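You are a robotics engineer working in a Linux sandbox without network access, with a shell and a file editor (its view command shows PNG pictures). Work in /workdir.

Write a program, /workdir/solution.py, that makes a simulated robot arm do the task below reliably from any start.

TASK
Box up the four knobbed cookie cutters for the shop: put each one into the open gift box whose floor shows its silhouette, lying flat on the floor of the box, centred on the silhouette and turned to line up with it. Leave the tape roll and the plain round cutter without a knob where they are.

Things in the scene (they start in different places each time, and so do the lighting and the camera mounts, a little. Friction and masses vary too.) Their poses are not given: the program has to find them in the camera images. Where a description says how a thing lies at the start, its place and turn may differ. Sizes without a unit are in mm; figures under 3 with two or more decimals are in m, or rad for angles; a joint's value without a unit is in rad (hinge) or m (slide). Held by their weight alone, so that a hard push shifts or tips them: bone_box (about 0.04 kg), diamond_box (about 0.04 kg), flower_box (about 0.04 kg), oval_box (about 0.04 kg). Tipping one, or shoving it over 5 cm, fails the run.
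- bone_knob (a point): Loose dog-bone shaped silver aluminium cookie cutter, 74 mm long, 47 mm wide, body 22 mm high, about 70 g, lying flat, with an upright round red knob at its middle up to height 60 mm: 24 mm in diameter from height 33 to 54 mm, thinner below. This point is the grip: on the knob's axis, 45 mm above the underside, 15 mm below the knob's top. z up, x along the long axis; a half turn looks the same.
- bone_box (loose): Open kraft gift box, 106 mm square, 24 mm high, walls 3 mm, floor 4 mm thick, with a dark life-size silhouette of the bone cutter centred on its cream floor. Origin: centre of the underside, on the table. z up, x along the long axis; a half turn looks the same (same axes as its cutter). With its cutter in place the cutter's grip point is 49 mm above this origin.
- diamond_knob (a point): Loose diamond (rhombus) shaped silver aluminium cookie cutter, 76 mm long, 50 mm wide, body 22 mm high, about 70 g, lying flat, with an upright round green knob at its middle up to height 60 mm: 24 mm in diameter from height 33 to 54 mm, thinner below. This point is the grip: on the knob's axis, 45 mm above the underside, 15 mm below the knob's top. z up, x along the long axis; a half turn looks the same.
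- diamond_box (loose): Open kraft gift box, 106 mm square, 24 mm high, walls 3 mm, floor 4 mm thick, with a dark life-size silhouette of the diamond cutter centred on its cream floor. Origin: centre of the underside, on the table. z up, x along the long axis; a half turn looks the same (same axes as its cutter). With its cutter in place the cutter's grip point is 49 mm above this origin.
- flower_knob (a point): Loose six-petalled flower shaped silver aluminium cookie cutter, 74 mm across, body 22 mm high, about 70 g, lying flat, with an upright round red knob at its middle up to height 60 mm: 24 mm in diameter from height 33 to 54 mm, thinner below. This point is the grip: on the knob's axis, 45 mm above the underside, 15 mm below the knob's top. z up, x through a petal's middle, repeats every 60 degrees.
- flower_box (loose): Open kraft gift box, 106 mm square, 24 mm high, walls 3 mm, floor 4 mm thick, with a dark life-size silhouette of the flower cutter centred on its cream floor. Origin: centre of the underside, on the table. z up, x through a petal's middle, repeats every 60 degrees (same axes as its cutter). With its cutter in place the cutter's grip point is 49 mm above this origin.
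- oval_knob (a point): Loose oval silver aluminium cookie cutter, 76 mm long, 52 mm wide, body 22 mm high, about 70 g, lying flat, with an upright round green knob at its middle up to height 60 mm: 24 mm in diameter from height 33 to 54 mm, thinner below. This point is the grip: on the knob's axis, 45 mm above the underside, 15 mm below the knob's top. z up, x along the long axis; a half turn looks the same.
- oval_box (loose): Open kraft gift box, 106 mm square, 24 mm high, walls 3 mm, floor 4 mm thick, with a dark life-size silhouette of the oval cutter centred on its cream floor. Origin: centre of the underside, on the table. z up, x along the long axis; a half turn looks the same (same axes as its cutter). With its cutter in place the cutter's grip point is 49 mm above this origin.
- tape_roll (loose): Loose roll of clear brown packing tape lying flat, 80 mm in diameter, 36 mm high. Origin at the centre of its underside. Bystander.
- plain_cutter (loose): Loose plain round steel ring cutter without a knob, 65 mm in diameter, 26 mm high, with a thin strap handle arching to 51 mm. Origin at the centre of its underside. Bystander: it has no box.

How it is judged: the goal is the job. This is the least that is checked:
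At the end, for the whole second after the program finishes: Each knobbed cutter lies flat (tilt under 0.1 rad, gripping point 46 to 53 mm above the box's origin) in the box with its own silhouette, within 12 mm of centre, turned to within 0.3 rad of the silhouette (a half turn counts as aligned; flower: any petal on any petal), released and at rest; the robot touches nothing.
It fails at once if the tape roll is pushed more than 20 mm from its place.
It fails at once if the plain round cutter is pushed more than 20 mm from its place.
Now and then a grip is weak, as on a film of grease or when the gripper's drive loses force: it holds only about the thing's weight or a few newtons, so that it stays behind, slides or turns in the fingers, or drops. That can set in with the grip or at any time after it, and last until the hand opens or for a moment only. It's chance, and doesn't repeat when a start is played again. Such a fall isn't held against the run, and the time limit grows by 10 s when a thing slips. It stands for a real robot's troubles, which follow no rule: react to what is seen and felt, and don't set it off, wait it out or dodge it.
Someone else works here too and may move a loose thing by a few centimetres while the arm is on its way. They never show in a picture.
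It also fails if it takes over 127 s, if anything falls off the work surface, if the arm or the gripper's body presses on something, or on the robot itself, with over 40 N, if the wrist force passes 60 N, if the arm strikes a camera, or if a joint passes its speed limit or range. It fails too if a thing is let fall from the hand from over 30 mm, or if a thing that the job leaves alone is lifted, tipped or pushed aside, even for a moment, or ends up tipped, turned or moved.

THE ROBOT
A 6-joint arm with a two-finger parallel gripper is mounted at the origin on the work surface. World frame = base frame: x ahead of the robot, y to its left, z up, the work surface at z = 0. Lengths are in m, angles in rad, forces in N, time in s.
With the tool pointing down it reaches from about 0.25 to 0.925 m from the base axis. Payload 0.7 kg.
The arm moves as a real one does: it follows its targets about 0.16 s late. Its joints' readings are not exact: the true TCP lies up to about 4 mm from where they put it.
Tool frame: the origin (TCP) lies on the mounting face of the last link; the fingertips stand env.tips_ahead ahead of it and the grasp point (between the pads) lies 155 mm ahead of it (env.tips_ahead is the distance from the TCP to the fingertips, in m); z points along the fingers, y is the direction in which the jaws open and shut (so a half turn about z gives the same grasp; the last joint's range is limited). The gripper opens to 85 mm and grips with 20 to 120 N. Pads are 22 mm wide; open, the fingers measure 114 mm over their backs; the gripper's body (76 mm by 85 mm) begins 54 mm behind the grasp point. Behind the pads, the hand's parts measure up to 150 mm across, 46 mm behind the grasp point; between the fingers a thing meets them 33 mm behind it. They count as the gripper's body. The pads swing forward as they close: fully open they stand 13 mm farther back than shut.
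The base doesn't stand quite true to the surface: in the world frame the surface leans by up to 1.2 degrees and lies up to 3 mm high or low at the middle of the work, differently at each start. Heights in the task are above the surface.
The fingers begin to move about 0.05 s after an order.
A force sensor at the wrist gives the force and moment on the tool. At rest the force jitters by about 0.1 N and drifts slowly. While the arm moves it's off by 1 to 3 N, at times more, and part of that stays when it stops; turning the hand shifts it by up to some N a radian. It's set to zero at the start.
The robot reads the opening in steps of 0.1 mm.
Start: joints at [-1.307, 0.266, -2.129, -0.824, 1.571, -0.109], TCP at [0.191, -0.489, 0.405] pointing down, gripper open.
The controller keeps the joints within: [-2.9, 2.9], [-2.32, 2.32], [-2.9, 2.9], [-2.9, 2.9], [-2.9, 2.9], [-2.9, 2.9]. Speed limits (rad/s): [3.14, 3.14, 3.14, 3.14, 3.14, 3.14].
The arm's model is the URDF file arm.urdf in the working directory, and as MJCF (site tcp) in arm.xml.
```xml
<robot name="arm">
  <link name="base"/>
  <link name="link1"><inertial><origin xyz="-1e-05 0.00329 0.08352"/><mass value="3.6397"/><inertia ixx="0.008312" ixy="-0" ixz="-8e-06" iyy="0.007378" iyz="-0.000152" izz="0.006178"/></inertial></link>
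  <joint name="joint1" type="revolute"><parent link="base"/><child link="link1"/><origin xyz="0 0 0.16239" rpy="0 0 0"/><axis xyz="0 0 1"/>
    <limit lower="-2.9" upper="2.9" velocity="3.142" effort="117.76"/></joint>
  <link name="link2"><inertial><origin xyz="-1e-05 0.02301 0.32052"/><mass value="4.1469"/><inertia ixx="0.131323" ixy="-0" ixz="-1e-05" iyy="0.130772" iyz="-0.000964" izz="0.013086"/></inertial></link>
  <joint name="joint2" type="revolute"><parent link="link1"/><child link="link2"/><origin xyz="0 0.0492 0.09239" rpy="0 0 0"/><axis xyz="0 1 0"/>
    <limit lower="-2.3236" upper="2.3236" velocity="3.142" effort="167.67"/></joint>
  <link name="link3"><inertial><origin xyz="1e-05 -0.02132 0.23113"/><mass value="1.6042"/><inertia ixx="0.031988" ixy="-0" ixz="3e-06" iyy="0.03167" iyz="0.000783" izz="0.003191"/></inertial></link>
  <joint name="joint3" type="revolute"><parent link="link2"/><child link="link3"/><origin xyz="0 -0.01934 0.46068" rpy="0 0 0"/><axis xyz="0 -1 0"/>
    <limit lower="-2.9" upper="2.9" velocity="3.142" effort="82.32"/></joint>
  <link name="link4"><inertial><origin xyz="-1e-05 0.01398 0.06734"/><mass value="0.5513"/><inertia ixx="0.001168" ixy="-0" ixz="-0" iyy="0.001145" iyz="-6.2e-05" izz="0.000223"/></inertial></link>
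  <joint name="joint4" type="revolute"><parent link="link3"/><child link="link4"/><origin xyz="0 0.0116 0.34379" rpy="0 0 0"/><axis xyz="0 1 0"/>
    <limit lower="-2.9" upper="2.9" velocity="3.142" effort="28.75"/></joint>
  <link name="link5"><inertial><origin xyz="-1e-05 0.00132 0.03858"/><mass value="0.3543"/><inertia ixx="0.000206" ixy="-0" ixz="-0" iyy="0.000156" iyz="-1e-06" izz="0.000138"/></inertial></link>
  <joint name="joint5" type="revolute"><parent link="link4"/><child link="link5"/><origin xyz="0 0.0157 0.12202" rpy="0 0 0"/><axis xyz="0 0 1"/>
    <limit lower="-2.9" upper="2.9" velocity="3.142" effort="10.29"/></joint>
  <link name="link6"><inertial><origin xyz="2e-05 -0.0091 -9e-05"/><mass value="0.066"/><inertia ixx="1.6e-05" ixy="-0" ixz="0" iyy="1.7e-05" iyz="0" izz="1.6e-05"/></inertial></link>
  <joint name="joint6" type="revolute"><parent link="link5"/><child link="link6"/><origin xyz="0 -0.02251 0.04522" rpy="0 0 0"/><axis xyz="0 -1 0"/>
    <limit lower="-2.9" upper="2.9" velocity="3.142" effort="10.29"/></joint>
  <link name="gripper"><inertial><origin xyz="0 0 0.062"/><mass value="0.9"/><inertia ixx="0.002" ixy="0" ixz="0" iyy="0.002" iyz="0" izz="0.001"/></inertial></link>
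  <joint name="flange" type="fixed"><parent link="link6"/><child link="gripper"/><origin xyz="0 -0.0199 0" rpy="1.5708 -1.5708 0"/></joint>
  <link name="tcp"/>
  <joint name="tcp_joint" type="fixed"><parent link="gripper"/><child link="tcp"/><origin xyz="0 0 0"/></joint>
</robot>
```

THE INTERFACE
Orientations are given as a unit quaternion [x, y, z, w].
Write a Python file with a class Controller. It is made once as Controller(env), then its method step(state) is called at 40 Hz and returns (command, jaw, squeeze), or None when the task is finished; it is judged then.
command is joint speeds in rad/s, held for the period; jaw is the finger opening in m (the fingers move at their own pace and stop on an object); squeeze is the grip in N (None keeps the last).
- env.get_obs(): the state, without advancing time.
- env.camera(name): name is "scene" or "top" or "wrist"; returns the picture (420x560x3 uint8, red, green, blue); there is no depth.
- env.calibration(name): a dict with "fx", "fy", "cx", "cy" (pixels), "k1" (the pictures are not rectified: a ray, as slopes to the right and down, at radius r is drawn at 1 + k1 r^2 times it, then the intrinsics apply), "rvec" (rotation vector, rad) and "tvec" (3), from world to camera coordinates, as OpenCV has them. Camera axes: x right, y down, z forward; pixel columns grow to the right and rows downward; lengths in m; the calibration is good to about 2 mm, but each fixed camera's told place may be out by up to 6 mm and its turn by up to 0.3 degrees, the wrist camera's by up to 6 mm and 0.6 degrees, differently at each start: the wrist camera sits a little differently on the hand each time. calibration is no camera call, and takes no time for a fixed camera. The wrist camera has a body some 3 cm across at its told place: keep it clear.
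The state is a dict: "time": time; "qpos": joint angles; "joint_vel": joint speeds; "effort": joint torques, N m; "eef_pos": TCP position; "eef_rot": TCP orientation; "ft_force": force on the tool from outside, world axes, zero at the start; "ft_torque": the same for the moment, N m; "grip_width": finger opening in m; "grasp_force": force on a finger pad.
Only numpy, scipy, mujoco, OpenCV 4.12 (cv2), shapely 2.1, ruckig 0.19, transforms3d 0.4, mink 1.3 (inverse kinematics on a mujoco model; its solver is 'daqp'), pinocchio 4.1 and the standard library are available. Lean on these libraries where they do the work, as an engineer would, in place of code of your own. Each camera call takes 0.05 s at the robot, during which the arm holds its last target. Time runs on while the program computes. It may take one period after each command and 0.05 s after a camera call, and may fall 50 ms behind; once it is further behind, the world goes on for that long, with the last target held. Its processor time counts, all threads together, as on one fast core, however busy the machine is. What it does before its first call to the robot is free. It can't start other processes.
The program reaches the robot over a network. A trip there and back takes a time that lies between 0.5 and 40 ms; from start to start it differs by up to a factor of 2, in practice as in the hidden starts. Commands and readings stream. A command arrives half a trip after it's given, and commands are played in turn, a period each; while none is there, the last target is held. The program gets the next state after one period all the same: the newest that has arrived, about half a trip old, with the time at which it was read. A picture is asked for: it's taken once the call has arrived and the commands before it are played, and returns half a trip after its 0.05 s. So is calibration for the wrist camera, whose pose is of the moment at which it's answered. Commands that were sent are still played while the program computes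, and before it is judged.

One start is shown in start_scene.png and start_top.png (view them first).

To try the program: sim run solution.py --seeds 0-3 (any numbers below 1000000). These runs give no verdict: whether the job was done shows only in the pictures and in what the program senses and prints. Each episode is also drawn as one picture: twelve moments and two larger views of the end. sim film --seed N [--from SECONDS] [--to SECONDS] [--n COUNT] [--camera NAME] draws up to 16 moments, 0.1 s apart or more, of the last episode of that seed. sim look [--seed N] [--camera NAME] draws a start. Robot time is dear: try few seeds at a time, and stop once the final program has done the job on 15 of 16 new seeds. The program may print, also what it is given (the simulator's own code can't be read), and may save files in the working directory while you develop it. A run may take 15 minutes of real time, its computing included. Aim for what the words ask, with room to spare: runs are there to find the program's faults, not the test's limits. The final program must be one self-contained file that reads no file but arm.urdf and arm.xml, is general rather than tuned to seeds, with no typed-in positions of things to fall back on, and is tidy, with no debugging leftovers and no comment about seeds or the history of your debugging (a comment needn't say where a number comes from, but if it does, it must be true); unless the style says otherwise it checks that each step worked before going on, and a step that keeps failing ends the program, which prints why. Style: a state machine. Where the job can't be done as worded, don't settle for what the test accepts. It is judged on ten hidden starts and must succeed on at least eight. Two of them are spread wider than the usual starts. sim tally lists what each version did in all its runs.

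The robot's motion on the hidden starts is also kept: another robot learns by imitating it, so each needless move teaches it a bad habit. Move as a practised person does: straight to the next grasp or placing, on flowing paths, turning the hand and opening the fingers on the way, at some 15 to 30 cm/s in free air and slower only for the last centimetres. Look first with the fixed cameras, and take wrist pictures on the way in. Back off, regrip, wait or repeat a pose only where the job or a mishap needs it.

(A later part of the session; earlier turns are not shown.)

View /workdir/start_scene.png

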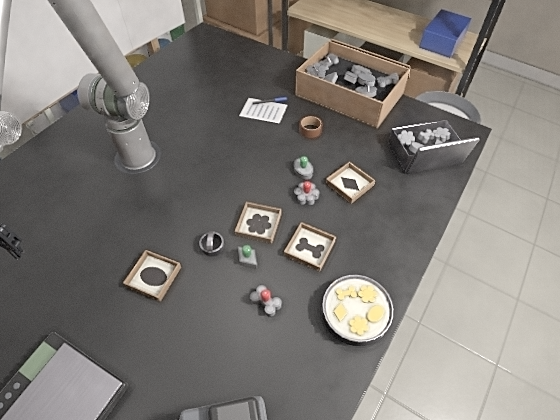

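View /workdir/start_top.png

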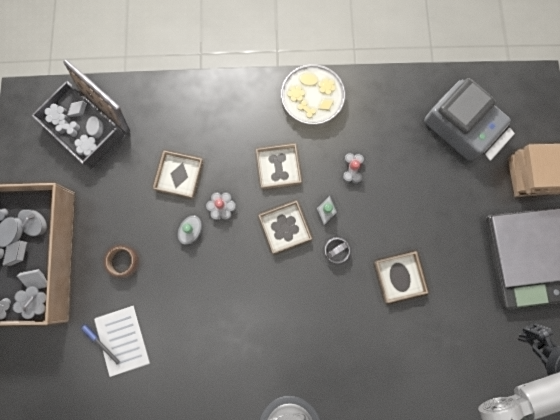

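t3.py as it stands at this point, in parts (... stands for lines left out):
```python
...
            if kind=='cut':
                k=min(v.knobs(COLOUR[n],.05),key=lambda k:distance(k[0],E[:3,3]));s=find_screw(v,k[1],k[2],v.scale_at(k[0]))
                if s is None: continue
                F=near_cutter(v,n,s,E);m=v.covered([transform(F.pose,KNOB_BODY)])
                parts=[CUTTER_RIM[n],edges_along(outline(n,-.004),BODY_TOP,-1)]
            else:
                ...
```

```bash
cd /workdir; cat > solution.py <<'E'
"""Box four knobbed cookie cutters, each on its own silhouette.

The fixed cameras give the layout. Wrist pictures taken on the way in correct it: outline
models of the cutters and boxes are fitted to the edges in the picture. A state machine
(Controller) sets the goals of a jerk-limited hand motion (Motion) and checks every step.

A pose is a 4x4 matrix. The origin of a cutter or a box is the centre of its underside.
The hand frame has its origin at the grasp point, z up along the hand, x towards the wrist
camera and y along the jaws.
"""
import itertools
from collections import Counter, deque, namedtuple

import cv2
import mink
import mujoco
import numpy as np
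import ruckig
import shapely
from numpy.lib.stride_tricks import sliding_window_view
from scipy.interpolate import CubicHermiteSpline
from scipy.optimize import linear_sum_assignment
from shapely import affinity

cv2.setNumThreads(1)

# The things.
COLOUR = {"bone": "red", "flower": "red", "diamond": "green", "oval": "green"}
TWIN = {"bone": "flower", "flower": "bone", "diamond": "oval", "oval": "diamond"}
SYMMETRY = {"bone": np.pi, "flower": np.pi / 3, "diamond": np.pi, "oval": np.pi}
BODY_TOP, KNOB_MIDDLE, KNOB_TOP = 0.022, 0.050, 0.0605
KNOB_RADIUS, SCREW_RADIUS = 0.012, 0.003
BOX_INNER, BOX_FLOOR, BOX_RIM = 0.050, 0.004, 0.024

# The robot.
PERIOD = 0.025
GRASP_AHEAD = 0.155
REACH = (0.25, 0.88)
PICTURE_AGE = 0.053      # a picture is this much older than the state read after it
JOINT_SPEED = 2.5
HAND_TURN = 1.7          # how far the hand is planned to turn from pointing away from the base
OPEN, SQUEEZE = 0.052, 40.0

# Heights of the grasp point above the underside of the cutter to be picked.
GRIP_HEIGHT = 0.048      # the pads span the knob and stay clear of the body
PICK_HOVER = 0.090       # the fingertips are above the knob
PICK_CRUISE = 0.125
# Heights of a carried cutter's underside above the table.
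LIFT_CLEAR = 0.032       # above the box walls
PLACE_HOVER = 0.036
PLACE_CRUISE = 0.083     # above the other knobs

# Speeds.
TRAVEL_SPEED, CLIMB_SPEED, SINK_SPEED, TOUCH_SPEED = 0.28, 0.20, 0.15, 0.025
BRAKING = 0.013          # distance in which a descent can be stopped

# Checks.
GOOD_FIT = 0.5
TOUCH_FORCE, BUMP_FORCE = 4.0, 15.0
PLACED_OFFSET, PLACED_TURN, PLACED_TILT = 0.007, 0.17, 0.08
MAX_TRIES = 6


# ---------------------------------------------------------------- geometry

def pose(position=(0, 0, 0), rotvec=(0, 0, 0)):
    matrix = np.eye(4)
    matrix[:3, :3] = cv2.Rodrigues(np.array(rotvec, float))[0]
    matrix[:3, 3] = position
    return matrix


def turned(matrix, angle):
    """The pose turned about its own z axis."""
    return matrix @ pose(rotvec=(0, 0, angle))


def hand_pose(position, yaw, pitch):
    return pose(position, (0, 0, yaw)) @ pose(rotvec=(0, pitch, 0))


def transform(matrix, points):
    """Points (n, 3) moved by one pose, or by each of a stack of poses."""
    return np.asarray(points) @ np.swapaxes(matrix[..., :3, :3], -1, -2) + matrix[..., None, :3, 3]


def on_axis(matrix, height):
    return matrix[:3, 3] + height * matrix[:3, 2]


def yaw_of(matrix):
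    return np.arctan2(matrix[1, 0], matrix[0, 0])


def tilt_of(matrix):
    return np.arccos(np.clip(matrix[2, 2], -1, 1))


def bearing(point):
    return np.arctan2(point[1], point[0])


def wrap(angle, period):
    return (angle + period / 2) % period - period / 2


def distance(a, b):
    """Horizontal distance between two points."""
    return np.hypot(a[0] - b[0], a[1] - b[1])


def circle(radius, height, count=12):
    angles = np.linspace(0, 2 * np.pi, count, endpoint=False)
    return np.c_[radius * np.cos(angles), radius * np.sin(angles), np.full(count, height)]


def nearest_yaw(yaw, period, present, place):
    """Of yaw and its repeats, the nearest to the present one that the wrist can take at place."""
    options = present + wrap(yaw - present, period) + period * np.arange(-3, 4)
    options = options[np.abs(options - bearing(place)) < HAND_TURN + 0.8]
    return options[np.abs(options - present).argmin()]


TOOL_IN_HAND = pose((0, 0, GRASP_AHEAD), (np.pi, 0, 0))


# ---------------------------------------------------------------- edge models

# Points on edges, unit tangents, and the brightness step to the tangent's right:
# +1 brighter, -1 darker, 0 either.
Edges = namedtuple("Edges", "points tangents steps")


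def join(*parts):
    return Edges(*(np.concatenate(field) for field in zip(*parts)))


def edges_along(shape, height, step, spacing=0.003):
    """Edges round a flat shape; step is the change of brightness on leaving it."""
    parts = []
    for polygon in shapely.get_parts(shape):
        ring = shapely.orient_polygons(polygon).exterior
        count = int(ring.length / spacing)
        along = (np.arange(count) + 0.5) * ring.length / count
        here, ahead = (shapely.get_coordinates(ring.interpolate(along + d)) for d in (0, 1e-5))
        parts.append(Edges(np.c_[here, np.full(count, height)],
                           np.c_[(ahead - here) / 1e-5, np.zeros(count)], np.full(count, step)))
    return join(*parts)


def outline(name, margin):
    """A cutter's shape from above, grown by a margin; a negative one gives its lighter plate."""
    def disc(x, y, radius):
        return shapely.Point(x, y).buffer(radius + margin)

    if name == "bone":
        lobes = [disc(x, y, 0.0125) for x in (-0.025, 0.025) for y in (-0.0112, 0.0112)]
        bar = shapely.box(-0.025, -0.0105, 0.025, 0.0105)
        return shapely.union_all(lobes + [bar] if margin > 0 else lobes)
    if name == "flower":
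        petals = [disc(x, y, 0.013) for x, y, _ in circle(0.0245, 0, 6)]
        return shapely.union_all(petals + [disc(0, 0, 0.02)] if margin > 0 else petals)
    if name == "oval":
        return affinity.scale(shapely.Point(0, 0).buffer(1), 0.0385 + margin, 0.0265 + margin)
    length, width = 0.0386 + 1.3 * margin, 0.0252 + 0.85 * margin
    return shapely.Polygon([(length, 0), (0, width), (-length, 0), (0, -width)])


RIM_MARGIN, PLATE_MARGIN = 0.0007, -0.004
CUTTER_RIM = {name: edges_along(outline(name, RIM_MARGIN), BODY_TOP, 0) for name in COLOUR}
CUTTER_EDGES = {name: join(rim, edges_along(outline(name, PLATE_MARGIN), BODY_TOP, -1))
                for name, rim in CUTTER_RIM.items()}
CUTTER_BODY = {name: np.r_[rim.points, rim.points * [1, 1, 0]] for name, rim in CUTTER_RIM.items()}
KNOB_BODY = np.r_[circle(KNOB_RADIUS, 0.032), circle(KNOB_RADIUS, KNOB_TOP)]
SILHOUETTE = {name: edges_along(outline(name, RIM_MARGIN), BOX_FLOOR, 1, 0.004) for name in COLOUR}
FLOOR_BORDER = edges_along(shapely.box(-BOX_INNER, -BOX_INNER, BOX_INNER, BOX_INNER),
                           BOX_FLOOR, -1, 0.005)


def floor_border(box, eye):
    """Where the cream floor ends as seen from eye: at a wall's foot, or behind its rim."""
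    points, tangents, steps = FLOOR_BORDER
    outward = np.cross(tangents, [0, 0, 1])
    points = points.copy()
    points[outward @ transform(np.linalg.inv(box), [eye])[0] > BOX_INNER, 2] = BOX_RIM
    return Edges(points, tangents, steps)


def box_edges(name, box, eye):
    """The edges in a box; with no name, those of a box whose silhouette is covered."""
    border = floor_border(box, eye)
    return join(SILHOUETTE[name], border) if name else border


def pad_edges(opening):
    """The edges of the fully open finger pads that the wrist camera sees, in the hand frame."""
    side, tip, root, rubber, back = 0.010, -0.002, 0.030, 0.0018, 0.0071
    lines = [((side, depth, root), (side, depth, tip + 0.001)) for depth in (rubber, back)]
    lines += [((side, 0.001, tip), (side, back, tip)),
              ((0.007, 0, tip - 0.0005), (-0.006, 0, tip - 0.0005)),
              ((-side, 0, tip + 0.005), (-side, 0, root - 0.008))]
    parts = []
    for line, finger in itertools.product(lines, (-1, 1)):
        start, end = (np.array(line) + [0, opening / 2, 0]) * [1, finger, 1]
        along = (end - start) / np.linalg.norm(end - start)
        parts.append(Edges(np.linspace(start, end, 12), np.tile(along, (12, 1)), np.zeros(12, int)))
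    return join(*parts)


def finger_solids(opening):
    """Blocks round the pads and knuckles, in the hand frame."""
    blocks = [((-0.011, 0.011), (0, 0.013), (-0.016, 0.03)),
              ((-0.014, 0.014), (0.002, 0.05), (0.02, 0.06))]
    return [(np.array(list(itertools.product(*block))) + [0, opening / 2, 0]) * [1, finger, 1]
            for block in blocks for finger in (-1, 1)]


# ---------------------------------------------------------------- pictures

Fit = namedtuple("Fit", "pose quality")
Knob = namedtuple("Knob", "position blob corner")
NO_FIT = Fit(None, 0.0)


def best_fit(fits):
    return max(fits, key=lambda fit: fit.quality, default=NO_FIT)


def camera_pose(calibration):
    return np.linalg.inv(pose(calibration["tvec"], calibration["rvec"]))


class View:
    """A picture with its camera model; fits edge models to it."""

    def __init__(self, image, lens, camera):
        self.image = image
        self.focal = np.array([lens["fx"], lens["fy"]])
        self.centre = np.array([lens["cx"], lens["cy"]])
        self.k1 = lens["k1"]
        self.camera = camera
        self.from_world = np.linalg.inv(camera)
        self.eye = camera[:3, 3]
        # Blue sets the cream floor apart from both the kraft walls and the silhouette.
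        self.blue = cv2.GaussianBlur(image[..., 2].astype(np.float32), (0, 0), 0.7)
        self.hidden = np.zeros(image.shape[:2], np.uint8)
        self.gradients = {}

    def project(self, points):
        local = points @ self.from_world[:3, :3].T + self.from_world[:3, 3]
        slopes = local[..., :2] / np.maximum(local[..., 2:], 0.01)
        radius2 = np.minimum(slopes[..., :1] ** 2 + slopes[..., 1:] ** 2, 2.0)
        return slopes * (1 + self.k1 * radius2) * self.focal + self.centre

    def point_at(self, pixel, height):
        """Where a pixel's ray meets a level plane."""
        drawn = slopes = (np.asarray(pixel) - self.centre) / self.focal
        for _ in range(4):
            slopes = drawn / (1 + self.k1 * slopes @ slopes)
        ray = self.camera[:3, :3] @ np.r_[slopes, 1]
        return self.eye + ray * (height - self.eye[2]) / ray[2]

    def scale_at(self, point):
        """Pixels per metre at a point."""
        return self.focal[0] / max(transform(self.from_world, [point])[0, 2], 0.01)

    def covered(self, solids, margin=3):
        """A mask of what is hidden, with these convex solids in the way as well."""
        mask = self.hidden.copy()
        for solid in solids:
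            hull = cv2.convexHull(self.project(solid).round().astype(np.int32))
            cv2.fillConvexPoly(mask, hull, 1)
            cv2.polylines(mask, [hull], True, 1, 2 * margin)
        return mask

    def draw(self, edges, poses):
        """The pixels of a model's edges and the normals towards their right-hand side."""
        pixels = self.project(transform(poses, edges.points))
        along = self.project(transform(poses, edges.points + 1e-4 * edges.tangents)) - pixels
        along /= np.hypot(along[..., :1], along[..., 1:]) + 1e-12
        return pixels, along[..., ::-1] * [-1, 1]

    def gradient(self, level):
        """Brightness gradients at a pyramid level, saturating at unit length."""
        if level not in self.gradients:
            image = self.blue
            for _ in range(level):
                image = cv2.pyrDown(image)
            gx, gy = (cv2.Sobel(image, cv2.CV_32F, *order, scale=1 / 8) for order in ((1, 0), (0, 1)))
            self.gradients[level] = np.stack([gx, gy]) / np.sqrt(gx * gx + gy * gy + 16)
        return self.gradients[level]

    def search(self, edges, poses, radius, level, mask):
        """The best of some poses, each also shifted sideways by up to radius (m)."""
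        poses, size = np.array(poses), 2 ** level
        reach = min(int(round(radius * self.scale_at(poses[0, :3, 3]) / size)), 40)
        pad = 2 * reach + 1
        field = np.pad(self.gradient(level) * (mask[::size, ::size] == 0), ((0, 0), (pad, pad), (pad, pad)))
        windows = sliding_window_view(field, (pad, pad), axis=(1, 2))
        pixels, normals = self.draw(edges, poses)
        corner = (pixels / size).round().astype(int) + pad - reach
        u = corner[..., 0].clip(0, windows.shape[2] - 1)
        v = corner[..., 1].clip(0, windows.shape[1] - 1)
        normals = normals.astype(np.float32)[..., None, None]
        across = windows[0][v, u] * normals[:, :, 0] + windows[1][v, u] * normals[:, :, 1]
        strength = np.abs(across)
        signed = np.where(edges.steps[:, None, None] == 0, strength,
                          across * edges.steps[:, None, None].astype(np.float32))
        scores = (signed * strength).mean(1)
        index, row, col = np.unravel_index(scores.argmax(), scores.shape)
        best = poses[index].copy()
        shift = size * np.array([col - reach, row - reach])
        best[:3, 3] = self.point_at(self.project(best[:3, 3]) + shift, best[2, 3])
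        return Fit(best, scores.max())

    def edge_offsets(self, pixels, normals, steps, span):
        """For each pixel, the distance along its normal to the best edge, and its contrast."""
        ticks = np.arange(-span - 2, span + 3)
        where = (pixels[:, None] + ticks[:, None] * normals[:, None]).astype(np.float32)
        profile = cv2.remap(self.blue, where, None, cv2.INTER_LINEAR, borderMode=cv2.BORDER_REPLICATE)
        slope = (profile[:, 2:] - profile[:, :-2]) / 2
        slope = np.where(steps[:, None] == 0, np.abs(slope), slope * steps[:, None])
        ticks = ticks[2:-2]
        peak = (slope[:, 1:-1] / (1 + (ticks / span) ** 2)).argmax(1)
        before, at, after = (slope[np.arange(len(peak)), peak + k] for k in range(3))
        fine = 0.5 * (after - before) / np.maximum(2 * at - before - after, 1e-3)
        return ticks[peak] + fine.clip(-1, 1), at

    def refine(self, edges, start, slack, mask, spans, anchor=None):
        """Robust Gauss-Newton fit of a pose; its quality is the share of visible edges matched.

        slack: how far the start may be out, along and about the three world axes.
        spans: for each iteration, how many pixels away an edge is sought.
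        anchor: a model point with the pixel at which it is seen.
        """
        def moved(change):
            matrix = pose(start[:3, 3] + change[:3], change[3:])
            matrix[:3, :3] = matrix[:3, :3] @ start[:3, :3]
            return matrix

        unmasked = np.pad(mask[3:-3, 3:-3] == 0, 3)
        change, small = np.zeros(6), 1e-5
        for span in spans:
            pixels, normals = self.draw(edges, moved(change))
            u, v = pixels.round().astype(int).clip(0, np.array(mask.shape[::-1]) - 1).T
            seen = unmasked[v, u]
            if seen.mean() < 0.15:
                return Fit(start, 0.0)
            offsets, contrast = self.edge_offsets(pixels, normals, edges.steps, span)
            nudged = np.array([moved(change + step) for step in small * np.eye(6)])
            rows = ((self.project(transform(nudged, edges.points)) - pixels) * normals).sum(2).T / small
            weights = seen * (contrast / 6).clip(0, 1) / (1 + (offsets / (0.3 * span)) ** 2)
            normal = rows.T @ (rows * weights[:, None]) + np.diag(1 / np.square(slack))
            pull = rows.T @ (offsets * weights) - change / np.square(slack)
            if anchor is not None:
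                drawn = self.project(transform(moved(change), [anchor[0]]))[0]
                rows = (self.project(transform(nudged, [anchor[0]]))[:, 0] - drawn).T / small
                normal += 10 * rows.T @ rows
                pull += 10 * rows.T @ (anchor[1] - drawn)
            change += np.linalg.solve(normal, pull)
        matched = (np.abs(offsets) < 0.7 * spans[-1]) & (contrast > 2)
        return Fit(moved(change), matched[seen].mean())

    def knobs(self, colour, height):
        """The blobs of a knob's colour and size, placed at a given height."""
        red, green, blue = cv2.split(self.image.astype(np.float32))
        if colour == "red":
            tinted = (red - green > 0.22 * red + 6) & (green - blue < 0.3 * (red - green))
        else:
            tinted = (green - red > 0.12 * green + 5) & (green - blue > 0.08 * green + 3)
        _, labels, stats, centres = cv2.connectedComponentsWithStats(tinted.astype(np.uint8))
        found = []
        for label in np.flatnonzero(stats[1:, 4] > 12) + 1:
            left, top, width, rows, area = stats[label]
            position = self.point_at(centres[label], height)
            size = area / (np.pi * (KNOB_RADIUS * self.scale_at(position)) ** 2)
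            if 0.3 < size < 4 and np.hypot(*position[:2]) < REACH[1]:
                blob = labels[top:top + rows, left:left + width] == label
                found.append(Knob(position, blob, np.array([left, top])))
        return found


# ---------------------------------------------------------------- finding things from afar

FAR_SLACK = (0.01, 0.01, 1e-4, 1e-3, 1e-3, 0.2)


def flat_turns(name, position, step):
    return [pose(position, (0, 0, angle)) for angle in np.arange(0, SYMMETRY[name] - 1e-6, step)]


def assign(fits, least):
    """Give each name a candidate of its own; fits[name] holds one Fit per candidate."""
    names = list(fits)
    table = np.array([[fit.quality for fit in fits[name]] for name in names])
    pairs = zip(*linear_sum_assignment(table, maximize=True))
    return {names[row]: fits[names[row]][col].pose for row, col in pairs if table[row, col] > least}


def box_candidates(view, count=7):
    """Places within reach where a dark middle has a bright, warm-coloured ring all round it."""
    cell = 0.005
    x, y = np.meshgrid(np.arange(0, REACH[1], cell), np.arange(-REACH[1], REACH[1], cell))
    pixels = view.project(np.dstack([x, y, np.full_like(x, BOX_FLOOR)])).astype(np.float32)
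    plan = cv2.remap(view.image, pixels, None, cv2.INTER_LINEAR, borderMode=cv2.BORDER_REPLICATE)
    red, _, blue = cv2.split(plan.astype(np.float32))
    dx, dy = np.mgrid[-13:14, -13:14] * cell
    radius, sector = np.hypot(dx, dy), np.floor(np.arctan2(dy, dx) / (np.pi / 2)) % 4

    def ring_excess(channel, inner, outer):
        ring = (radius > inner) & (radius < outer)
        means = [cv2.filter2D(channel, -1, part / part.sum())
                 for part in [radius < 0.009] + [ring & (sector == k) for k in range(4)]]
        return np.maximum(np.min(means[1:], axis=0) - means[0], 0)

    score = ring_excess(blue, 0.032, 0.046) * ring_excess(red - blue, 0.040, 0.064)
    score[(np.hypot(x, y) < REACH[0]) | (np.hypot(x, y) > REACH[1])] = -1
    places = []
    for _ in range(count):
        best = np.unravel_index(score.argmax(), score.shape)
        places.append(np.array([x[best], y[best], 0.0]))
        score[np.hypot(x - x[best], y - y[best]) < 0.06] = -1
    return places


def far_box(view, name, place):
    rough = view.search(SILHOUETTE[name], flat_turns(name, place, 0.13), 0.012, 0, view.hidden)
    # The flower repeats more often than its square box does.
    turns = [turned(rough.pose, angle) for angle in np.arange(0, np.pi - 1e-6, SYMMETRY[name])]
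    whole = best_fit(view.search(box_edges(name, box, view.eye), [box], 0.0, 0, view.hidden)
                     for box in turns)
    return Fit(whole.pose, rough.quality + 0.3 * whole.quality)


def survey_boxes(view):
    """The poses of the empty boxes in a fixed camera's picture."""
    places = box_candidates(view)
    boxes = assign({name: [far_box(view, name, place) for place in places] for name in COLOUR}, 0.8)
    return {name: view.refine(box_edges(name, box, view.eye), box, FAR_SLACK, view.hidden, (2, 2, 2)).pose
            for name, box in boxes.items()}


def far_cutter(view, name, knob):
    foot = knob.position - [0, 0, KNOB_MIDDLE]
    mask = view.covered([KNOB_BODY + foot], 0)
    return view.search(CUTTER_RIM[name], flat_turns(name, foot, 0.1), 0.004, 0, mask)


def survey_cutters(view):
    """The poses of the cutters in a fixed camera's picture."""
    cutters = {}
    for colour in ("red", "green"):
        knobs = view.knobs(colour, KNOB_MIDDLE)
        cutters.update(assign({name: [far_cutter(view, name, knob) for knob in knobs]
                               for name in COLOUR if COLOUR[name] == colour}, 0.35))
    return cutters


# ---------------------------------------------------------------- finding things close up

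BOX_SLACK = (0.02, 0.02, 0.01, 0.002, 0.002, 0.2)
CUTTER_SLACK = (0.02, 0.02, 0.01, 0.1, 0.1, 0.2)
PAD_SLACK = (0.01, 0.01, 0.01, 1e-3, 1e-3, 0.01)


def find_pads(view, opening):
    """Where the open pads seem to be, in a wrist view that is posed in the hand frame."""
    edges = pad_edges(opening)
    depths = [pose((0, 0, depth)) for depth in np.linspace(-0.009, 0.009, 13)]
    rough = view.search(edges, depths, 0.009, 1, view.hidden)
    return view.refine(edges, rough.pose, PAD_SLACK, view.hidden, (3, 2, 2))


def find_screw(view, knob):
    """The pixel of the bare screw on a knob's top, or None."""
    radius = SCREW_RADIUS * view.scale_at(knob.position)
    reach = int(2.2 * radius)
    spread = np.hypot(*np.mgrid[-reach:reach + 1, -reach:reach + 1]) / radius
    hole, ring = spread < 0.9, (spread > 1.25) & (spread < 2.1)
    match = cv2.filter2D(knob.blob.astype(np.float32), -1, ring / ring.sum() - hole / hole.sum(),
                         borderType=cv2.BORDER_CONSTANT)
    if match.max() < 0.6:
        return None
    best = np.array(np.unravel_index(match.argmax(), match.shape))
    near = np.argwhere(match > 0.85 * match.max())
    return near[np.linalg.norm(near - best, axis=1) < radius].mean(0)[::-1] + knob.corner


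def near_cutter(view, name, knob, expected, any_lean=False):
    """A cutter's pose in a wrist picture, hung from the screw on its knob.

    It is sought at the height and lean of the expected pose; with any_lean, also propped up.
    """
    screw = find_screw(view, knob)
    if screw is None:
        return NO_FIT
    top = np.array([0, 0, KNOB_TOP])
    edges = CUTTER_EDGES[name]

    def attempt(leans, rises, turn_step, thinning):
        turns = np.array(flat_turns(name, -top, turn_step))
        tops = [view.point_at(screw, on_axis(expected, KNOB_TOP)[2] + rise) for rise in rises]
        poses = np.concatenate([pose(point, lean) @ turns for point in tops for lean in leans])
        fit = view.search(Edges(*(field[::thinning] for field in edges)), poses, 0.0, 1, view.hidden)
        for spans in ((6, 4), (3, 2, 2)):
            mask = view.covered([transform(fit.pose, KNOB_BODY)])
            fit = view.refine(edges, fit.pose, CUTTER_SLACK, mask, spans, (top, screw))
        return fit

    fit = attempt([np.cross([0, 0, 1], expected[:3, 2])], np.linspace(-0.015, 0.015, 7), 0.07, 2)
    if any_lean and fit.quality < 0.7:
        leans = [(x, y, 0) for x, y in itertools.product(np.linspace(-0.6, 0.6, 13), repeat=2)
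                 if np.hypot(x, y) < 0.65]
        fit = best_fit([fit, attempt(leans, (0.0, 0.012, 0.024), 0.16, 3)])
    return fit


def near_box(view, name, expected, radius, mask):
    """A box's pose in a wrist picture, within radius of where it is expected."""
    turns = [turned(expected, angle) for angle in np.linspace(-0.5, 0.5, 11)]
    fit = view.search(box_edges(name, expected, view.eye), turns, radius, 2, mask)
    for spans in ((8, 5), (3, 2, 2)):
        fit = view.refine(box_edges(name, fit.pose, view.eye), fit.pose, BOX_SLACK, mask, spans)
    return fit


def cutter_solids(name, cutter):
    return [transform(cutter, CUTTER_BODY[name]), transform(cutter, KNOB_BODY)]


def lies_in_place(name, cutter, box):
    inside = np.linalg.inv(box) @ cutter
    return (np.hypot(*inside[:2, 3]) < PLACED_OFFSET and abs(inside[2, 3] - BOX_FLOOR) < 0.008
            and abs(wrap(yaw_of(inside), SYMMETRY[name])) < PLACED_TURN and tilt_of(cutter) < PLACED_TILT)


# ---------------------------------------------------------------- motion

class Profile:
    """Jerk-limited motion of some coordinates towards a goal that may change at any time."""

    def __init__(self, start, acceleration, jerk):
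        self.planner = ruckig.Ruckig(len(start))
        self.trajectory = ruckig.Trajectory(len(start))
        self.input = ruckig.InputParameter(len(start))
        self.input.max_acceleration, self.input.max_jerk = acceleration, jerk
        self.input.synchronization = ruckig.Synchronization.Phase
        self.position, self.goal = np.array(start), np.array(start)
        self.velocity, self.acceleration = np.zeros(len(start)), np.zeros(len(start))
        self.time_left = 0.0

    def advance(self, speeds):
        given = self.input
        given.current_position, given.target_position = self.position, self.goal
        given.current_velocity, given.current_acceleration = self.velocity, self.acceleration
        given.max_velocity = speeds
        self.planner.calculate(given, self.trajectory)
        self.position, self.velocity, self.acceleration = map(np.array, self.trajectory.at_time(PERIOD))
        self.time_left = max(self.trajectory.duration - PERIOD, 0.0)


class Motion:
    """Turns hand goals into joint speeds. Height has its own profile, so corners are rounded."""

    def __init__(self, qpos):
        model = mujoco.MjModel.from_xml_path("arm.xml")
        self.sensed = mink.Configuration(model)
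        self.target = mink.Configuration(model, np.array(qpos))
        self.task = mink.FrameTask("tcp", "site", position_cost=1.0, orientation_cost=0.3)
        self.limits = [mink.ConfigurationLimit(model, min_distance_from_limits=0.05)]
        hand = self.hand_at(qpos)
        self.level = Profile([*hand[:2, 3], yaw_of(hand), 0.0], [0.8, 0.8, 4.0, 2.0], [6.0, 6.0, 25.0, 15.0])
        self.upright = Profile([hand[2, 3]], [1.4], [14.0])
        self.height_speed = CLIMB_SPEED

    def hand_at(self, qpos):
        self.sensed.update(np.array(qpos))
        return self.sensed.get_transform_frame_to_world("tcp", "site").as_matrix() @ np.linalg.inv(TOOL_IN_HAND)

    @property
    def height(self):
        return self.upright.position[0]

    @property
    def yaw(self):
        return self.level.position[2]

    def go_over(self, place, yaw, pitch=0.0):
        self.level.goal = np.array([place[0], place[1], yaw, pitch])

    def go_to_height(self, height, speed=None):
        self.upright.goal = np.array([height])
        self.height_speed = speed or (CLIMB_SPEED if height > self.height else SINK_SPEED)

    def lined_up(self, within):
        """Whether the hand is over its goal to within a distance, and turned about as well."""
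        left = self.level.goal - self.level.position
        return np.hypot(*left[:2]) < within and np.abs(left[2:]).max() < 15 * within

    def joint_speeds(self):
        way = np.abs(self.level.goal - self.level.position)[:2] + 1e-6
        self.level.advance([*(TRAVEL_SPEED * np.maximum(way / np.hypot(*way), 0.3)), 1.5, 0.8])
        self.upright.advance([self.height_speed])
        x, y, yaw, pitch = self.level.position
        self.task.set_target(mink.SE3.from_matrix(hand_pose((x, y, self.height), yaw, pitch) @ TOOL_IN_HAND))
        before = self.target.q
        for _ in range(2):
            self.target.integrate_inplace(
                mink.solve_ik(self.target, [self.task], PERIOD, "daqp", damping=1e-6, limits=self.limits), PERIOD)
        speeds = (self.target.q - before) / PERIOD
        speeds /= max(1.0, np.abs(speeds).max() / JOINT_SPEED)
        self.target.update(before + speeds * PERIOD)
        return speeds


# ---------------------------------------------------------------- the job

class GiveUp(Exception):
    """A step keeps failing."""


class Leg:
    """Progress on one way in: up to the cruising height, across, and down to the goal."""

    def __init__(self, leave, cruise):
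        self.leave = leave            # height from which the hand may move sideways
        self.cruise = cruise
        self.under_way = False
        self.sinking = False
        self.glanced = False          # the early picture is taken
        self.confirmed = False        # the last picture agreed with the goal
        self.looks = 0
        self.misses = 0
        self.next_look = 0.0


class Controller:
    """Each state is a method, run once a period, that returns the next state or None to stay.

    survey -> choose -> reach -> grip -> carry -> touch_down -> release -> withdraw -> choose,
    and at last -> review -> finished. A slip leads back to reach, a thing out of sight to search.
    """

    def __init__(self, env):
        self.env = env
        self.now = env.get_obs()
        self.motion = Motion(self.now["qpos"])
        self.hand = self.motion.hand_at(self.now["qpos"])
        self.lens = self.mount = None
        self.cutters, self.boxes = {}, {}
        self.todo = set(COLOUR)
        self.unsure = set(COLOUR)     # cutters told from their twins only from afar
        self.upset = set()            # cutters that may not lie flat
        self.name = None              # the cutter being dealt with
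        self.held = None              # its pose in the hand frame, while gripped
        self.leg = None
        self.jaw = OPEN
        self.tries = Counter()
        self.forces = deque(maxlen=12)
        self.state, self.since = self.survey, self.now["time"]

    def step(self, state):
        self.now = state
        self.hand = self.motion.hand_at(state["qpos"])
        self.forces.append(state["ft_force"][2])
        try:
            following = self.state()
        except GiveUp as reason:
            print(f"Giving up: {reason}.")
            return None
        if following == self.finished:
            return self.finished()
        if following:
            self.state, self.since = following, self.now["time"]
        return self.motion.joint_speeds(), self.jaw, SQUEEZE

    @property
    def elapsed(self):
        return self.now["time"] - self.since

    @property
    def push(self):
        """The upward force on the hand, over what it was a moment ago."""
        return self.forces[-1] - np.median(self.forces)

    def mishap(self, what):
        message = f"{what} ({self.name})" if self.name else what
        print(f"{self.now['time']:.1f} s: {message}")
        self.tries[message] += 1
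        if self.tries[message] >= MAX_TRIES:
            raise GiveUp(f"{message}, {MAX_TRIES} times")

    # ---- looking

    def fixed_view(self, camera):
        calibration = self.env.calibration(camera)
        return View(self.env.camera(camera), calibration, camera_pose(calibration))

    def wrist_view(self):
        """A wrist picture with the fingers masked out, and the hand's pose when it was taken."""
        before = self.now
        image = self.env.camera("wrist")
        after = self.now = self.env.get_obs()
        path = CubicHermiteSpline(*([before[key], after[key]] for key in ("time", "qpos", "joint_vel")))
        hand = self.motion.hand_at(path(after["time"] - PICTURE_AGE))
        view = View(image, self.lens, hand @ self.mount)
        view.hidden = view.covered([transform(hand, solid) for solid in finger_solids(before["grip_width"])])
        return view, hand

    def calibrate_wrist(self):
        """Shift the told camera mount so that the open pads appear where they are."""
        self.lens = self.env.calibration("wrist")
        self.mount = np.linalg.inv(self.hand) @ camera_pose(self.lens)
        pads = find_pads(View(self.env.camera("wrist"), self.lens, self.mount), self.now["grip_width"])
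        if pads.quality > 0.4:
            self.mount[:3, 3] -= pads.pose[:3, 3]

    def own_knob(self, view, expected, radius):
        """The nearest knob to the expected pose that is not this cutter's twin's, or None."""
        middle = on_axis(expected, KNOB_MIDDLE)
        twin = self.cutters[TWIN[self.name]][:3, 3]
        knobs = [knob for knob in view.knobs(COLOUR[self.name], middle[2])
                 if distance(knob.position, middle) < radius
                 and distance(knob.position, twin) > min(0.03, distance(knob.position, middle))]
        return min(knobs, key=lambda knob: distance(knob.position, middle), default=None)

    def look_at_cutter(self):
        """Update the pose of the cutter from a wrist picture; whether it was seen."""
        name, twin = self.name, TWIN[self.name]
        view, _ = self.wrist_view()
        knob = self.own_knob(view, self.cutters[name], 0.12)
        if knob is None:
            return False
        fit = near_cutter(view, name, knob, self.cutters[name], name in self.upset)
        if name in self.unsure:
            other = near_cutter(view, twin, knob, self.cutters[name])
            if other.quality > max(fit.quality, GOOD_FIT):
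                self.cutters[name], self.name, fit = self.cutters[twin], twin, other
        if fit.quality < GOOD_FIT:
            self.cutters[name][:2, 3] += (knob.position - on_axis(self.cutters[name], KNOB_MIDDLE))[:2]
            return False
        self.unsure -= {name, twin}
        name = self.name
        self.cutters[name] = fit.pose
        if distance(fit.pose[:3, 3], self.boxes[name][:3, 3]) < 0.025:
            box = near_box(view, None, self.boxes[name], 0.02, view.covered(cutter_solids(name, fit.pose)))
            if box.quality > GOOD_FIT:
                self.boxes[name] = box.pose
            if lies_in_place(name, fit.pose, self.boxes[name]):
                self.todo.discard(name)
        return True

    def look_at_box(self, radius=0.05):
        """Update the cutter in the hand and its box from a wrist picture; whether both were seen."""
        name = self.name
        view, hand = self.wrist_view()
        expected = hand @ self.held
        knob = self.own_knob(view, expected, 0.02)
        cutter = near_cutter(view, name, knob, expected, self.leg.misses > 0) if knob else NO_FIT
        if cutter.quality > GOOD_FIT:
            self.held = np.linalg.inv(hand) @ cutter.pose
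        box = near_box(view, name, self.boxes[name], radius, view.covered(cutter_solids(name, hand @ self.held)))
        if box.quality > GOOD_FIT:
            self.boxes[name] = box.pose
        return min(cutter.quality, box.quality) > GOOD_FIT

    def in_sight(self, point):
        """Whether a point is near and inside the wrist picture, clear of the fingers."""
        right, down, ahead = transform(np.linalg.inv(self.hand @ self.mount), [point])[0]
        near = distance(point, self.hand[:3, 3])
        return near < 0.02 or (near < 0.10 and abs(right) < 0.4 * ahead and -0.3 < down / ahead < 0.1)

    # ---- goals: (grasp point, yaw, pitch)

    def pick_goal(self):
        cutter, box = self.cutters[self.name], self.boxes[self.name]
        point, yaw = on_axis(cutter, GRIP_HEIGHT), self.motion.level.goal[2]
        if tilt_of(cutter) > 0.1:
            # Propped up on something: lean the hand with it, a pad on either side of the slope.
            yaw = nearest_yaw(bearing(cutter[:3, 2]), np.pi, yaw, point)
            return point, yaw, np.arctan2(cutter[:2, 2] @ [np.cos(yaw), np.sin(yaw)], cutter[2, 2])
        # The knob is round, so the hand turns only as far as keeps the wrist in range.
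        turn = wrap(yaw_of(box) - yaw_of(cutter), SYMMETRY[self.name])
        if not self.leg.glanced:
            for middle in (bearing(box[:3, 3]) - turn, bearing(point)):
                yaw = np.clip(yaw, middle - HAND_TURN, middle + HAND_TURN)
        return point, yaw, 0.0

    def place_goal(self):
        box = self.boxes[self.name]
        lean = np.arctan2(self.held[0, 2], self.held[2, 2])
        pitch = -lean if abs(lean) > 0.06 else 0.0
        yaw = yaw_of(box) - yaw_of(hand_pose((0, 0, 0), 0, pitch) @ self.held)
        yaw = nearest_yaw(yaw, SYMMETRY[self.name], self.motion.level.goal[2], box[:3, 3])
        offset = (hand_pose((0, 0, 0), yaw, pitch) @ self.held)[:3, 3]
        return on_axis(box, BOX_FLOOR) - offset, yaw, pitch

    def steer(self, goal, hover, aim, look):
        """One period of a leg towards goal(), which look() corrects twice on the way in.

        The hand only passes below the hover height (above the goal) once it is lined up and
        a picture from just above has confirmed the goal.
        """
        leg, motion = self.leg, self.motion
        point = goal()[0]
        low = leg.sinking and motion.height < point[2] + hover + BRAKING
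        if leg.under_way and not leg.confirmed and self.now["time"] >= leg.next_look:
            final = low and motion.lined_up(0.008)
            if final or (not leg.glanced and self.in_sight(aim)):
                seen = look()
                leg.glanced, leg.next_look = True, self.now["time"] + 0.15
                if final:
                    leg.looks += 1
                    leg.misses += not seen
                    motion.go_over(*goal())
                    leg.confirmed = seen and motion.lined_up(0.010)

        point, yaw, pitch = goal()
        if leg.under_way and motion.level.time_left < 0.4:
            leg.sinking = True
        leg.under_way |= motion.height >= leg.leave
        if leg.under_way:
            motion.go_over(point, yaw, pitch)
        if not leg.sinking:
            motion.go_to_height(leg.cruise)
        elif low and not leg.confirmed:
            motion.go_to_height(point[2] + hover)
        else:
            motion.go_to_height(point[2])
        return point

    # ---- states

    def survey(self):
        """Find everything with the fixed cameras."""
        if self.mount is None:
            self.calibrate_wrist()
        for camera in ("top", "scene"):
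            view = self.fixed_view(camera)
            if len(self.boxes) < len(COLOUR):
                self.boxes = survey_boxes(view) | self.boxes
            if len(self.cutters) < len(COLOUR):
                self.cutters = max(self.cutters, survey_cutters(view), key=len)
            if len(self.boxes) == len(self.cutters) == len(COLOUR):
                return self.choose()
        self.mishap("the fixed cameras do not show all four cutters and boxes")
        return None

    def choose(self):
        """Take the first cutter of the shortest round."""
        if not self.todo:
            return self.review

        def empty_way(order):
            starts = [self.hand] + [self.boxes[name] for name in order]
            return sum(distance(start[:3, 3], self.cutters[name][:3, 3]) for start, name in zip(starts, order))

        self.name = min(itertools.permutations(sorted(self.todo)), key=empty_way)[0]
        return self.start_reach()

    def start_reach(self):
        self.held, self.jaw = None, OPEN
        table = max(self.cutters[self.name][2, 3], 0.0)
        self.leg = Leg(leave=table + PICK_HOVER - 0.01, cruise=table + PICK_CRUISE)
        return self.reach

    def reach(self):
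        """Bring the open fingers down round the knob."""
        knob = on_axis(self.cutters[self.name], KNOB_TOP)
        point = self.steer(self.pick_goal, PICK_HOVER - GRIP_HEIGHT, knob, self.look_at_cutter)
        if self.name not in self.todo:
            return self.choose()
        if self.leg.sinking and self.push > BUMP_FORCE:
            self.mishap("the fingers met something on the way down")
            self.upset.add(self.name)
            return self.start_reach()
        if not self.leg.confirmed and (self.leg.misses >= 2 or self.leg.looks >= 6):
            self.mishap("the cutter was not seen clearly")
            self.upset.add(self.name)
            return self.search
        if self.leg.confirmed and np.linalg.norm(self.hand[:3, 3] - point) < 0.007:
            self.jaw = 0.0
            return self.grip
        return self.check_time()

    def grip(self):
        """Close the fingers and feel for the knob."""
        width = self.now["grip_width"]
        on_knob = abs(width - 2 * KNOB_RADIUS) < 0.004
        if on_knob and (self.now["grasp_force"] > 0.5 * SQUEEZE or self.elapsed > 1.0):
            self.held = np.linalg.inv(self.hand) @ self.cutters[self.name]
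            self.held[1, 3] = 0.0
            return self.start_carry()
        if width < 2 * KNOB_RADIUS - 0.004 or self.elapsed > 1.0:
            self.mishap("the fingers did not close on the knob")
            self.upset.add(self.name)
            return self.start_reach()
        return None

    def start_carry(self):
        cutter, box = self.cutters[self.name], self.boxes[self.name]
        table = max(cutter[2, 3] if tilt_of(cutter) < 0.1 else 0.0, box[2, 3], 0.0)
        inside = distance(cutter[:3, 3], box[:3, 3]) < 0.03
        cruise = table + (PLACE_HOVER + BRAKING if inside else PLACE_CRUISE) + GRIP_HEIGHT
        self.leg = Leg(leave=min(cutter[2, 3] + LIFT_CLEAR + GRIP_HEIGHT, cruise - 0.005), cruise=cruise)
        return self.carry

    def carry(self):
        """Take the cutter over its box and down between the walls."""
        if self.now["grip_width"] < 2 * KNOB_RADIUS - 0.006:
            return self.lost()
        self.cutters[self.name] = self.hand @ self.held if self.leg.under_way else self.cutters[self.name]
        box = self.boxes[self.name]
        point = self.steer(self.place_goal, PLACE_HOVER - BOX_FLOOR, box[:3, 3], self.look_at_box)
        if self.leg.sinking and self.push > BUMP_FORCE:
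            self.mishap("the cutter met something on the way down")
            return self.start_carry()
        if not self.leg.confirmed and (self.leg.misses >= 3 or self.leg.looks >= 8):
            self.mishap("the box or the held cutter was not seen clearly")
            return self.search
        if self.leg.confirmed and self.motion.height < point[2] + BRAKING + 0.006:
            return self.touch_down
        return self.check_time()

    def lost(self):
        """The cutter has left the fingers: go back to where it should have landed."""
        self.mishap("the cutter slipped out")
        if self.leg.under_way:
            place = self.hand[:2, 3] + 0.1 * self.motion.level.velocity[:2]
            self.cutters[self.name] = pose((*place, self.boxes[self.name][2, 3]))
        self.upset.add(self.name)
        return self.start_reach()

    def touch_down(self):
        """Sink slowly until the floor is felt."""
        point = self.place_goal()[0]
        above = self.hand[2, 3] - point[2]
        if self.now["grip_width"] < 2 * KNOB_RADIUS - 0.006:
            return self.lost()
        self.motion.go_to_height(point[2] - 0.004, TOUCH_SPEED)
        if above > 0.012 and self.push > BUMP_FORCE:
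            self.mishap("the cutter met something on the way down")
            return self.start_carry()
        if (above < 0.012 and self.push > TOUCH_FORCE) or above < -0.0025 or self.elapsed > 1.5:
            self.motion.go_to_height(self.hand[2, 3])
            self.cutters[self.name] = self.hand @ self.held
            self.held, self.jaw = None, OPEN
            return self.release
        return None

    def release(self):
        if self.now["grip_width"] > 2 * KNOB_RADIUS + 0.006:
            self.motion.go_to_height(self.boxes[self.name][2, 3] + PICK_CRUISE)
            return self.withdraw
        if self.elapsed > 3.0:
            raise GiveUp("the fingers do not open")
        return None

    def withdraw(self):
        """Rise, and see on the way up whether the cutter lies as it should."""
        if self.motion.height < self.boxes[self.name][2, 3] + PICK_HOVER:
            return None
        seen = self.look_at_cutter()
        if self.name not in self.todo:
            return self.choose()
        self.mishap("the cutter does not lie in place" if seen else "the placed cutter was not seen")
        self.upset.add(self.name)
        return self.start_reach()

    def search(self):
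        """Draw up and back for a wider view of a thing that was not where it was expected."""
        motion = self.motion
        if self.leg is not None:
            back = 0.05 * np.array([np.cos(motion.yaw), np.sin(motion.yaw)])
            self.vantage, self.leg = motion.level.position[:2] - back, None
            motion.go_to_height(0.22)
        if motion.height > PLACE_CRUISE + GRIP_HEIGHT:
            motion.go_over(self.vantage, motion.yaw)
        if distance(self.hand[:3, 3], self.vantage) > 0.005 and self.elapsed < 3.0:
            return None
        if self.held is not None:
            following = self.start_carry()
            self.look_at_box(0.09)
            return following
        views = itertools.chain([self.wrist_view()[0]], map(self.fixed_view, ("top", "scene")))
        for view in views:
            knob = self.own_knob(view, self.cutters[self.name], 0.35)
            if knob:
                self.cutters[self.name] = pose(knob.position - [0, 0, KNOB_MIDDLE])
                break
        return self.start_reach()

    def review(self):
        """With the hand clear, see from above that no boxed cutter has since been shifted."""
        if self.motion.upright.time_left > 0:
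            return None
        view = self.fixed_view("top")
        for name, box in self.boxes.items():
            self.name = name
            knob = self.own_knob(view, self.cutters[name], 0.06)
            if knob is None or self.tries[f"a boxed cutter seems shifted ({name})"]:
                continue
            mask = view.covered(cutter_solids(name, self.cutters[name]), 0)
            turns = [turned(box, angle) for angle in np.linspace(-0.5, 0.5, 11)]
            seen = view.search(floor_border(box, view.eye), turns, 0.05, 0, mask)
            if seen.quality > 0.7 and distance(knob.position, seen.pose[:3, 3]) > 0.009:
                self.mishap("a boxed cutter seems shifted")
                self.boxes[name] = seen.pose
                self.cutters[name][:2, 3] = knob.position[:2]
                self.todo.add(name)
        return self.choose() if self.todo else self.finished

    def finished(self):
        print(f"{self.now['time']:.1f} s: all four cutters were seen in place.")

    def check_time(self):
        if self.elapsed > 12.0:
            raise GiveUp(f"the arm does not arrive ({self.name})")
E
cat > hook.py <<'E'

# ---- development hooks
import pickle as _pk, os as _os, time as _t, hashlib as _h
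_Base=Controller; _L=dict(log=[],pics=[],fits=[],msg=[])
def _wrap(fn):
    f=globals()[fn]
    def g(view,*a,**k):
        t=_t.process_time();r=f(view,*a,**k)
        _L['fits'].append((fn,len(_L['pics'])-1,a[0],r,_t.process_time()-t));return r
    globals()[fn]=g
for _f in('near_cutter','near_box','find_pads'):_wrap(_f)
_VI=View.__init__
def _vi(s,image,lens,camera):
    _VI(s,image,lens,camera);c=_L['c'];_L['pics'].append(dict(im=image,lens=lens,cam=camera,t=c.now['time'],state=c.state.__name__,name=c.name,hand=c.hand,w=c.now['grip_width'],held=c.held,cutters={k:v.copy() for k,v in c.cutters.items()},boxes=dict(c.boxes)))
View.__init__=_vi
class Controller(_Base):
    def mishap(s,w): _L['msg'].append((s.now['time'],w));super().mishap(w)
    def step(s,st):
        _L['c']=s;old=s.state.__name__
        try: r=super().step(st)
        except Exception:
            import traceback;traceback.print_exc();print(traceback.format_exc());r=None
        if old=='touch_down' and s.state.__name__=='release': print('   touch %s above %.1f push %.1f'%(s.name,1e3*(s.cutters[s.name][2,3]-s.boxes[s.name][2,3]-.004),s.push))
        _L['log'].append(dict(st=st,state=old,hand=s.hand,cmd=np.r_[s.motion.level.position,s.motion.height],name=s.name))
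        if r is None or st['time']>120:
            for n in COLOUR:
                if n in s.boxes and n in s.cutters:
                    i=np.linalg.inv(s.boxes[n])@s.cutters[n];print('  ',n,(i[:3,3]*1e3).round(1),'yaw %.3f tilt %.3f'%(wrap(yaw_of(i),SYMMETRY[n]),tilt_of(s.cutters[n])))
            print('   minq',{k:round(float(min([f[3].quality for f in _L['fits'] if f[0]==k] or [9])),2) for k in('near_cutter','near_box','find_pads')})
            s.fixed_view('top');s.fixed_view('scene')
            tag=_h.md5(_L['pics'][0]['cam'].tobytes()+_L['pics'][1]['cam'].tobytes()).hexdigest()[:4];print('   tag',tag)
            _L.pop('c');_L['fits']=[(a,b,c,tuple(d),e) for a,b,c,d,e in _L['fits']];_pk.dump(_L,open('data/r_%s.pkl'%tag,'wb'));return None
        return r
E
cat > r.sh <<'E'
cat solution.py hook.py > dev.py; sim run dev.py --seeds $1
E
sh r.sh 0-1
```

```text
seed 0: ran (23.79 s, 0.28 s of it while the program computed)
  peaks (forces smoothed over 0.04 s; joint_speed as a share of its limit): {'wrist_N': 27.81, 'joint_speed': 0.52}
  printed:
       touch oval above 7.1 push 34.4
       touch flower above 4.4 push 21.7
       touch bone above 4.7 push 25.6
       touch diamond above 3.9 push 8.3
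    22.3 s: all four cutters were seen in place.
       bone [ 4.  -1.4  7.7] yaw -0.030 tilt 0.025
       flower [ 4.3 -4.5 10.7] yaw -0.069 tilt 0.027
       diamond [-1.9  2.7  6.5] yaw -0.005 tilt 0.020
       oval [-1.5 -3.  10.1] yaw 0.045 tilt 0.015
       minq {'near_cutter': 0.21, 'near_box': 0.39, 'find_pads': 0.84}
       tag 9751
seed 1: ran (35.08 s, 0.9 s of it while the program computed)
  peaks (forces smoothed over 0.04 s; joint_speed as a share of its limit): {'wrist_N': 11.56, 'joint_speed': 0.32}
  printed:
    Traceback (most recent call last):
      File "/workdir/dev.py", line 1038, in step
        try: r=super().step(st)
               ~~~~~~~~~~~~^^^^
      File "/workdir/dev.py", line 675, in step
        return self.motion.joint_speeds(), self.jaw, SQUEEZE
               ~~~~~~~~~~~~~~~~~~~~~~~~^^
      File "/workdir/dev.py", line 602, in joint_speeds
        self.level.advance([*(TRAVEL_SPEED * np.maximum(way / np.hypot(*way), 0.3)), 1.5, 0.8])
        ~~~~~~~~~~~~~~~~~~^^^^^^^^^^^^^^^^^^^^^^^^^^^^^^^^^^^^^^^^^^^^^^^^^^^^^^^^^^^^^^^^^^^^^
      File "/workdir/dev.py", line 557, in advance
        self.planner.calculate(given, self.trajectory)
        ~~~~~~~~~~~~~~~~~~~~~~^^^^^^^^^^^^^^^^^^^^^^^^
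    ruckig.RuckigError: 
    [ruckig] error in step 2 in dof: 0 for t sync: 0.000000 input: 
    inp.synchronization = Synchronization.Phase
    inp.current_position = [0.5574489989340238, 0.3159534718715938, 1.299753994645268, 1.153948570347928e-24]
    inp.current_velocity = [1.195229029851292e-14, 2.758891953669423e-20, 1.136457330653535e-18, 2.244871769843848e-22]
    inp.current_acceleration = [0, 9.71954979580906e-19, 4.003728236405891e-17, 7.908661636126446e-21]
    inp.target_position = [0.5574489989340232, 0.3159534718715938, 1.299753994645268, 0]
    inp.target_velocity = [0, 0, 0, 0]
    inp.target_acceleration = [0, 0, 0, 0]
    inp.max_velocity = [0.1979898987871866, 0.1979898986772801, 1.5, 0.8]
    inp.max_acceleration = [0.8, 0.8, 4, 2]
    inp.max_jerk = [6, 6, 25, 15]
    inp.max_position = [inf, inf, inf, inf]
    inp.min_position = [-inf, -inf, -inf, -inf]
    
       touch diamond above -2.6 push -0.4
    6.7 s: the cutter does not lie in place (diamond)
       touch diamond above -2.6 push 0.3
    10.2 s: the cutter does not lie in place (diamond)
       touch diamond above -2.9 push 0.2
    13.7 s: the cutter does not lie in place (diamond)
       touch diamond above -2.7 push -0.6
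    17.4 s: the cutter does not lie in place (diamond)
       touch diamond above -2.8 push -0.2
    20.9 s: the cutter does not lie in place (diamond)
       touch diamond above -2.6 push -0.3
       touch oval above 4.4 push 6.8
    29.3 s: the cutter does not lie in place (oval)
       touch oval above 3.0 push 8.8
    32.9 s: the cutter does not lie in place (oval)
    Traceback (most recent call last):
      File "/workdir/dev.py", line 1038, in step
        try: r=super().step(st)
               ~~~~~~~~~~~~^^^^
      File "/workdir/dev.py", line 675, in step
        return self.motion.joint_speeds(), self.jaw, SQUEEZE
               ~~~~~~~~~~~~~~~~~~~~~~~~^^
      File "/workdir/dev.py", line 602, in joint_speeds
        self.level.advance([*(TRAVEL_SPEED * np.maximum(way / np.hypot(*way), 0.3)), 1.5, 0.8])
        ~~~~~~~~~~~~~~~~~~^^^^^^^^^^^^^^^^^^^^^^^^^^^^^^^^^^^^^^^^^^^^^^^^^^^^^^^^^^^^^^^^^^^^^
      File "/workdir/dev.py", line 557, in advance
        self.planner.calculate(given, self.trajectory)
        ~~~~~~~~~~~~~~~~~~~~~~^^^^^^^^^^^^^^^^^^^^^^^^
    ruckig.RuckigError: 
    [ruckig] error in step 2 in dof: 0 for t sync: 0.000000 input: 
    inp.synchronization = Synchronization.Phase
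    inp.current_position = [0.5574489989340238, 0.3159534718715938, 1.299753994645268, 1.153948570347928e-24]
    inp.current_velocity = [1.195229029851292e-14, 2.758891953669423e-20, 1.136457330653535e-18, 2.244871769843848e-22]
    inp.current_acceleration = [0, 9.71954979580906e-19, 4.003728236405891e-17, 7.908661636126446e-21]
    inp.target_position = [0.5574489989340232, 0.3159534718715938, 1.299753994645268, 0]
    inp.target_velocity = [0, 0, 0, 0]
    inp.target_acceleration = [0, 0, 0, 0]
    inp.max_velocity = [0.1979898987871866, 0.1979898986772801, 1.5, 0.8]
    inp.max_acceleration = [0.8, 0.8, 4, 2]
    inp.max_jerk = [6, 6, 25, 15]
    inp.max_position = [inf, inf, inf, inf]
    inp.min_position = [-inf, -inf, -inf, -inf]
    
    
       bone [270.5 466.4  -0. ] yaw -1.199 tilt 0.000
       flower [-144.9  106.4    0. ] yaw 0.321 tilt 0.000
       diamond [4.5 2.  3. ] yaw -0.024 tilt 0.005
       oval [10.4 -6.9 13.4] yaw 0.005 tilt 0.030
       minq {'near_cutter': 0.36, 'near_box': 0.39, 'find_pads': 0.74}
       tag d8da
seed 0 drawn, picture: /workdir/pics/film_8_0.png
seed 1 drawn, picture: /workdir/pics/film_8_1.png
2 run
```

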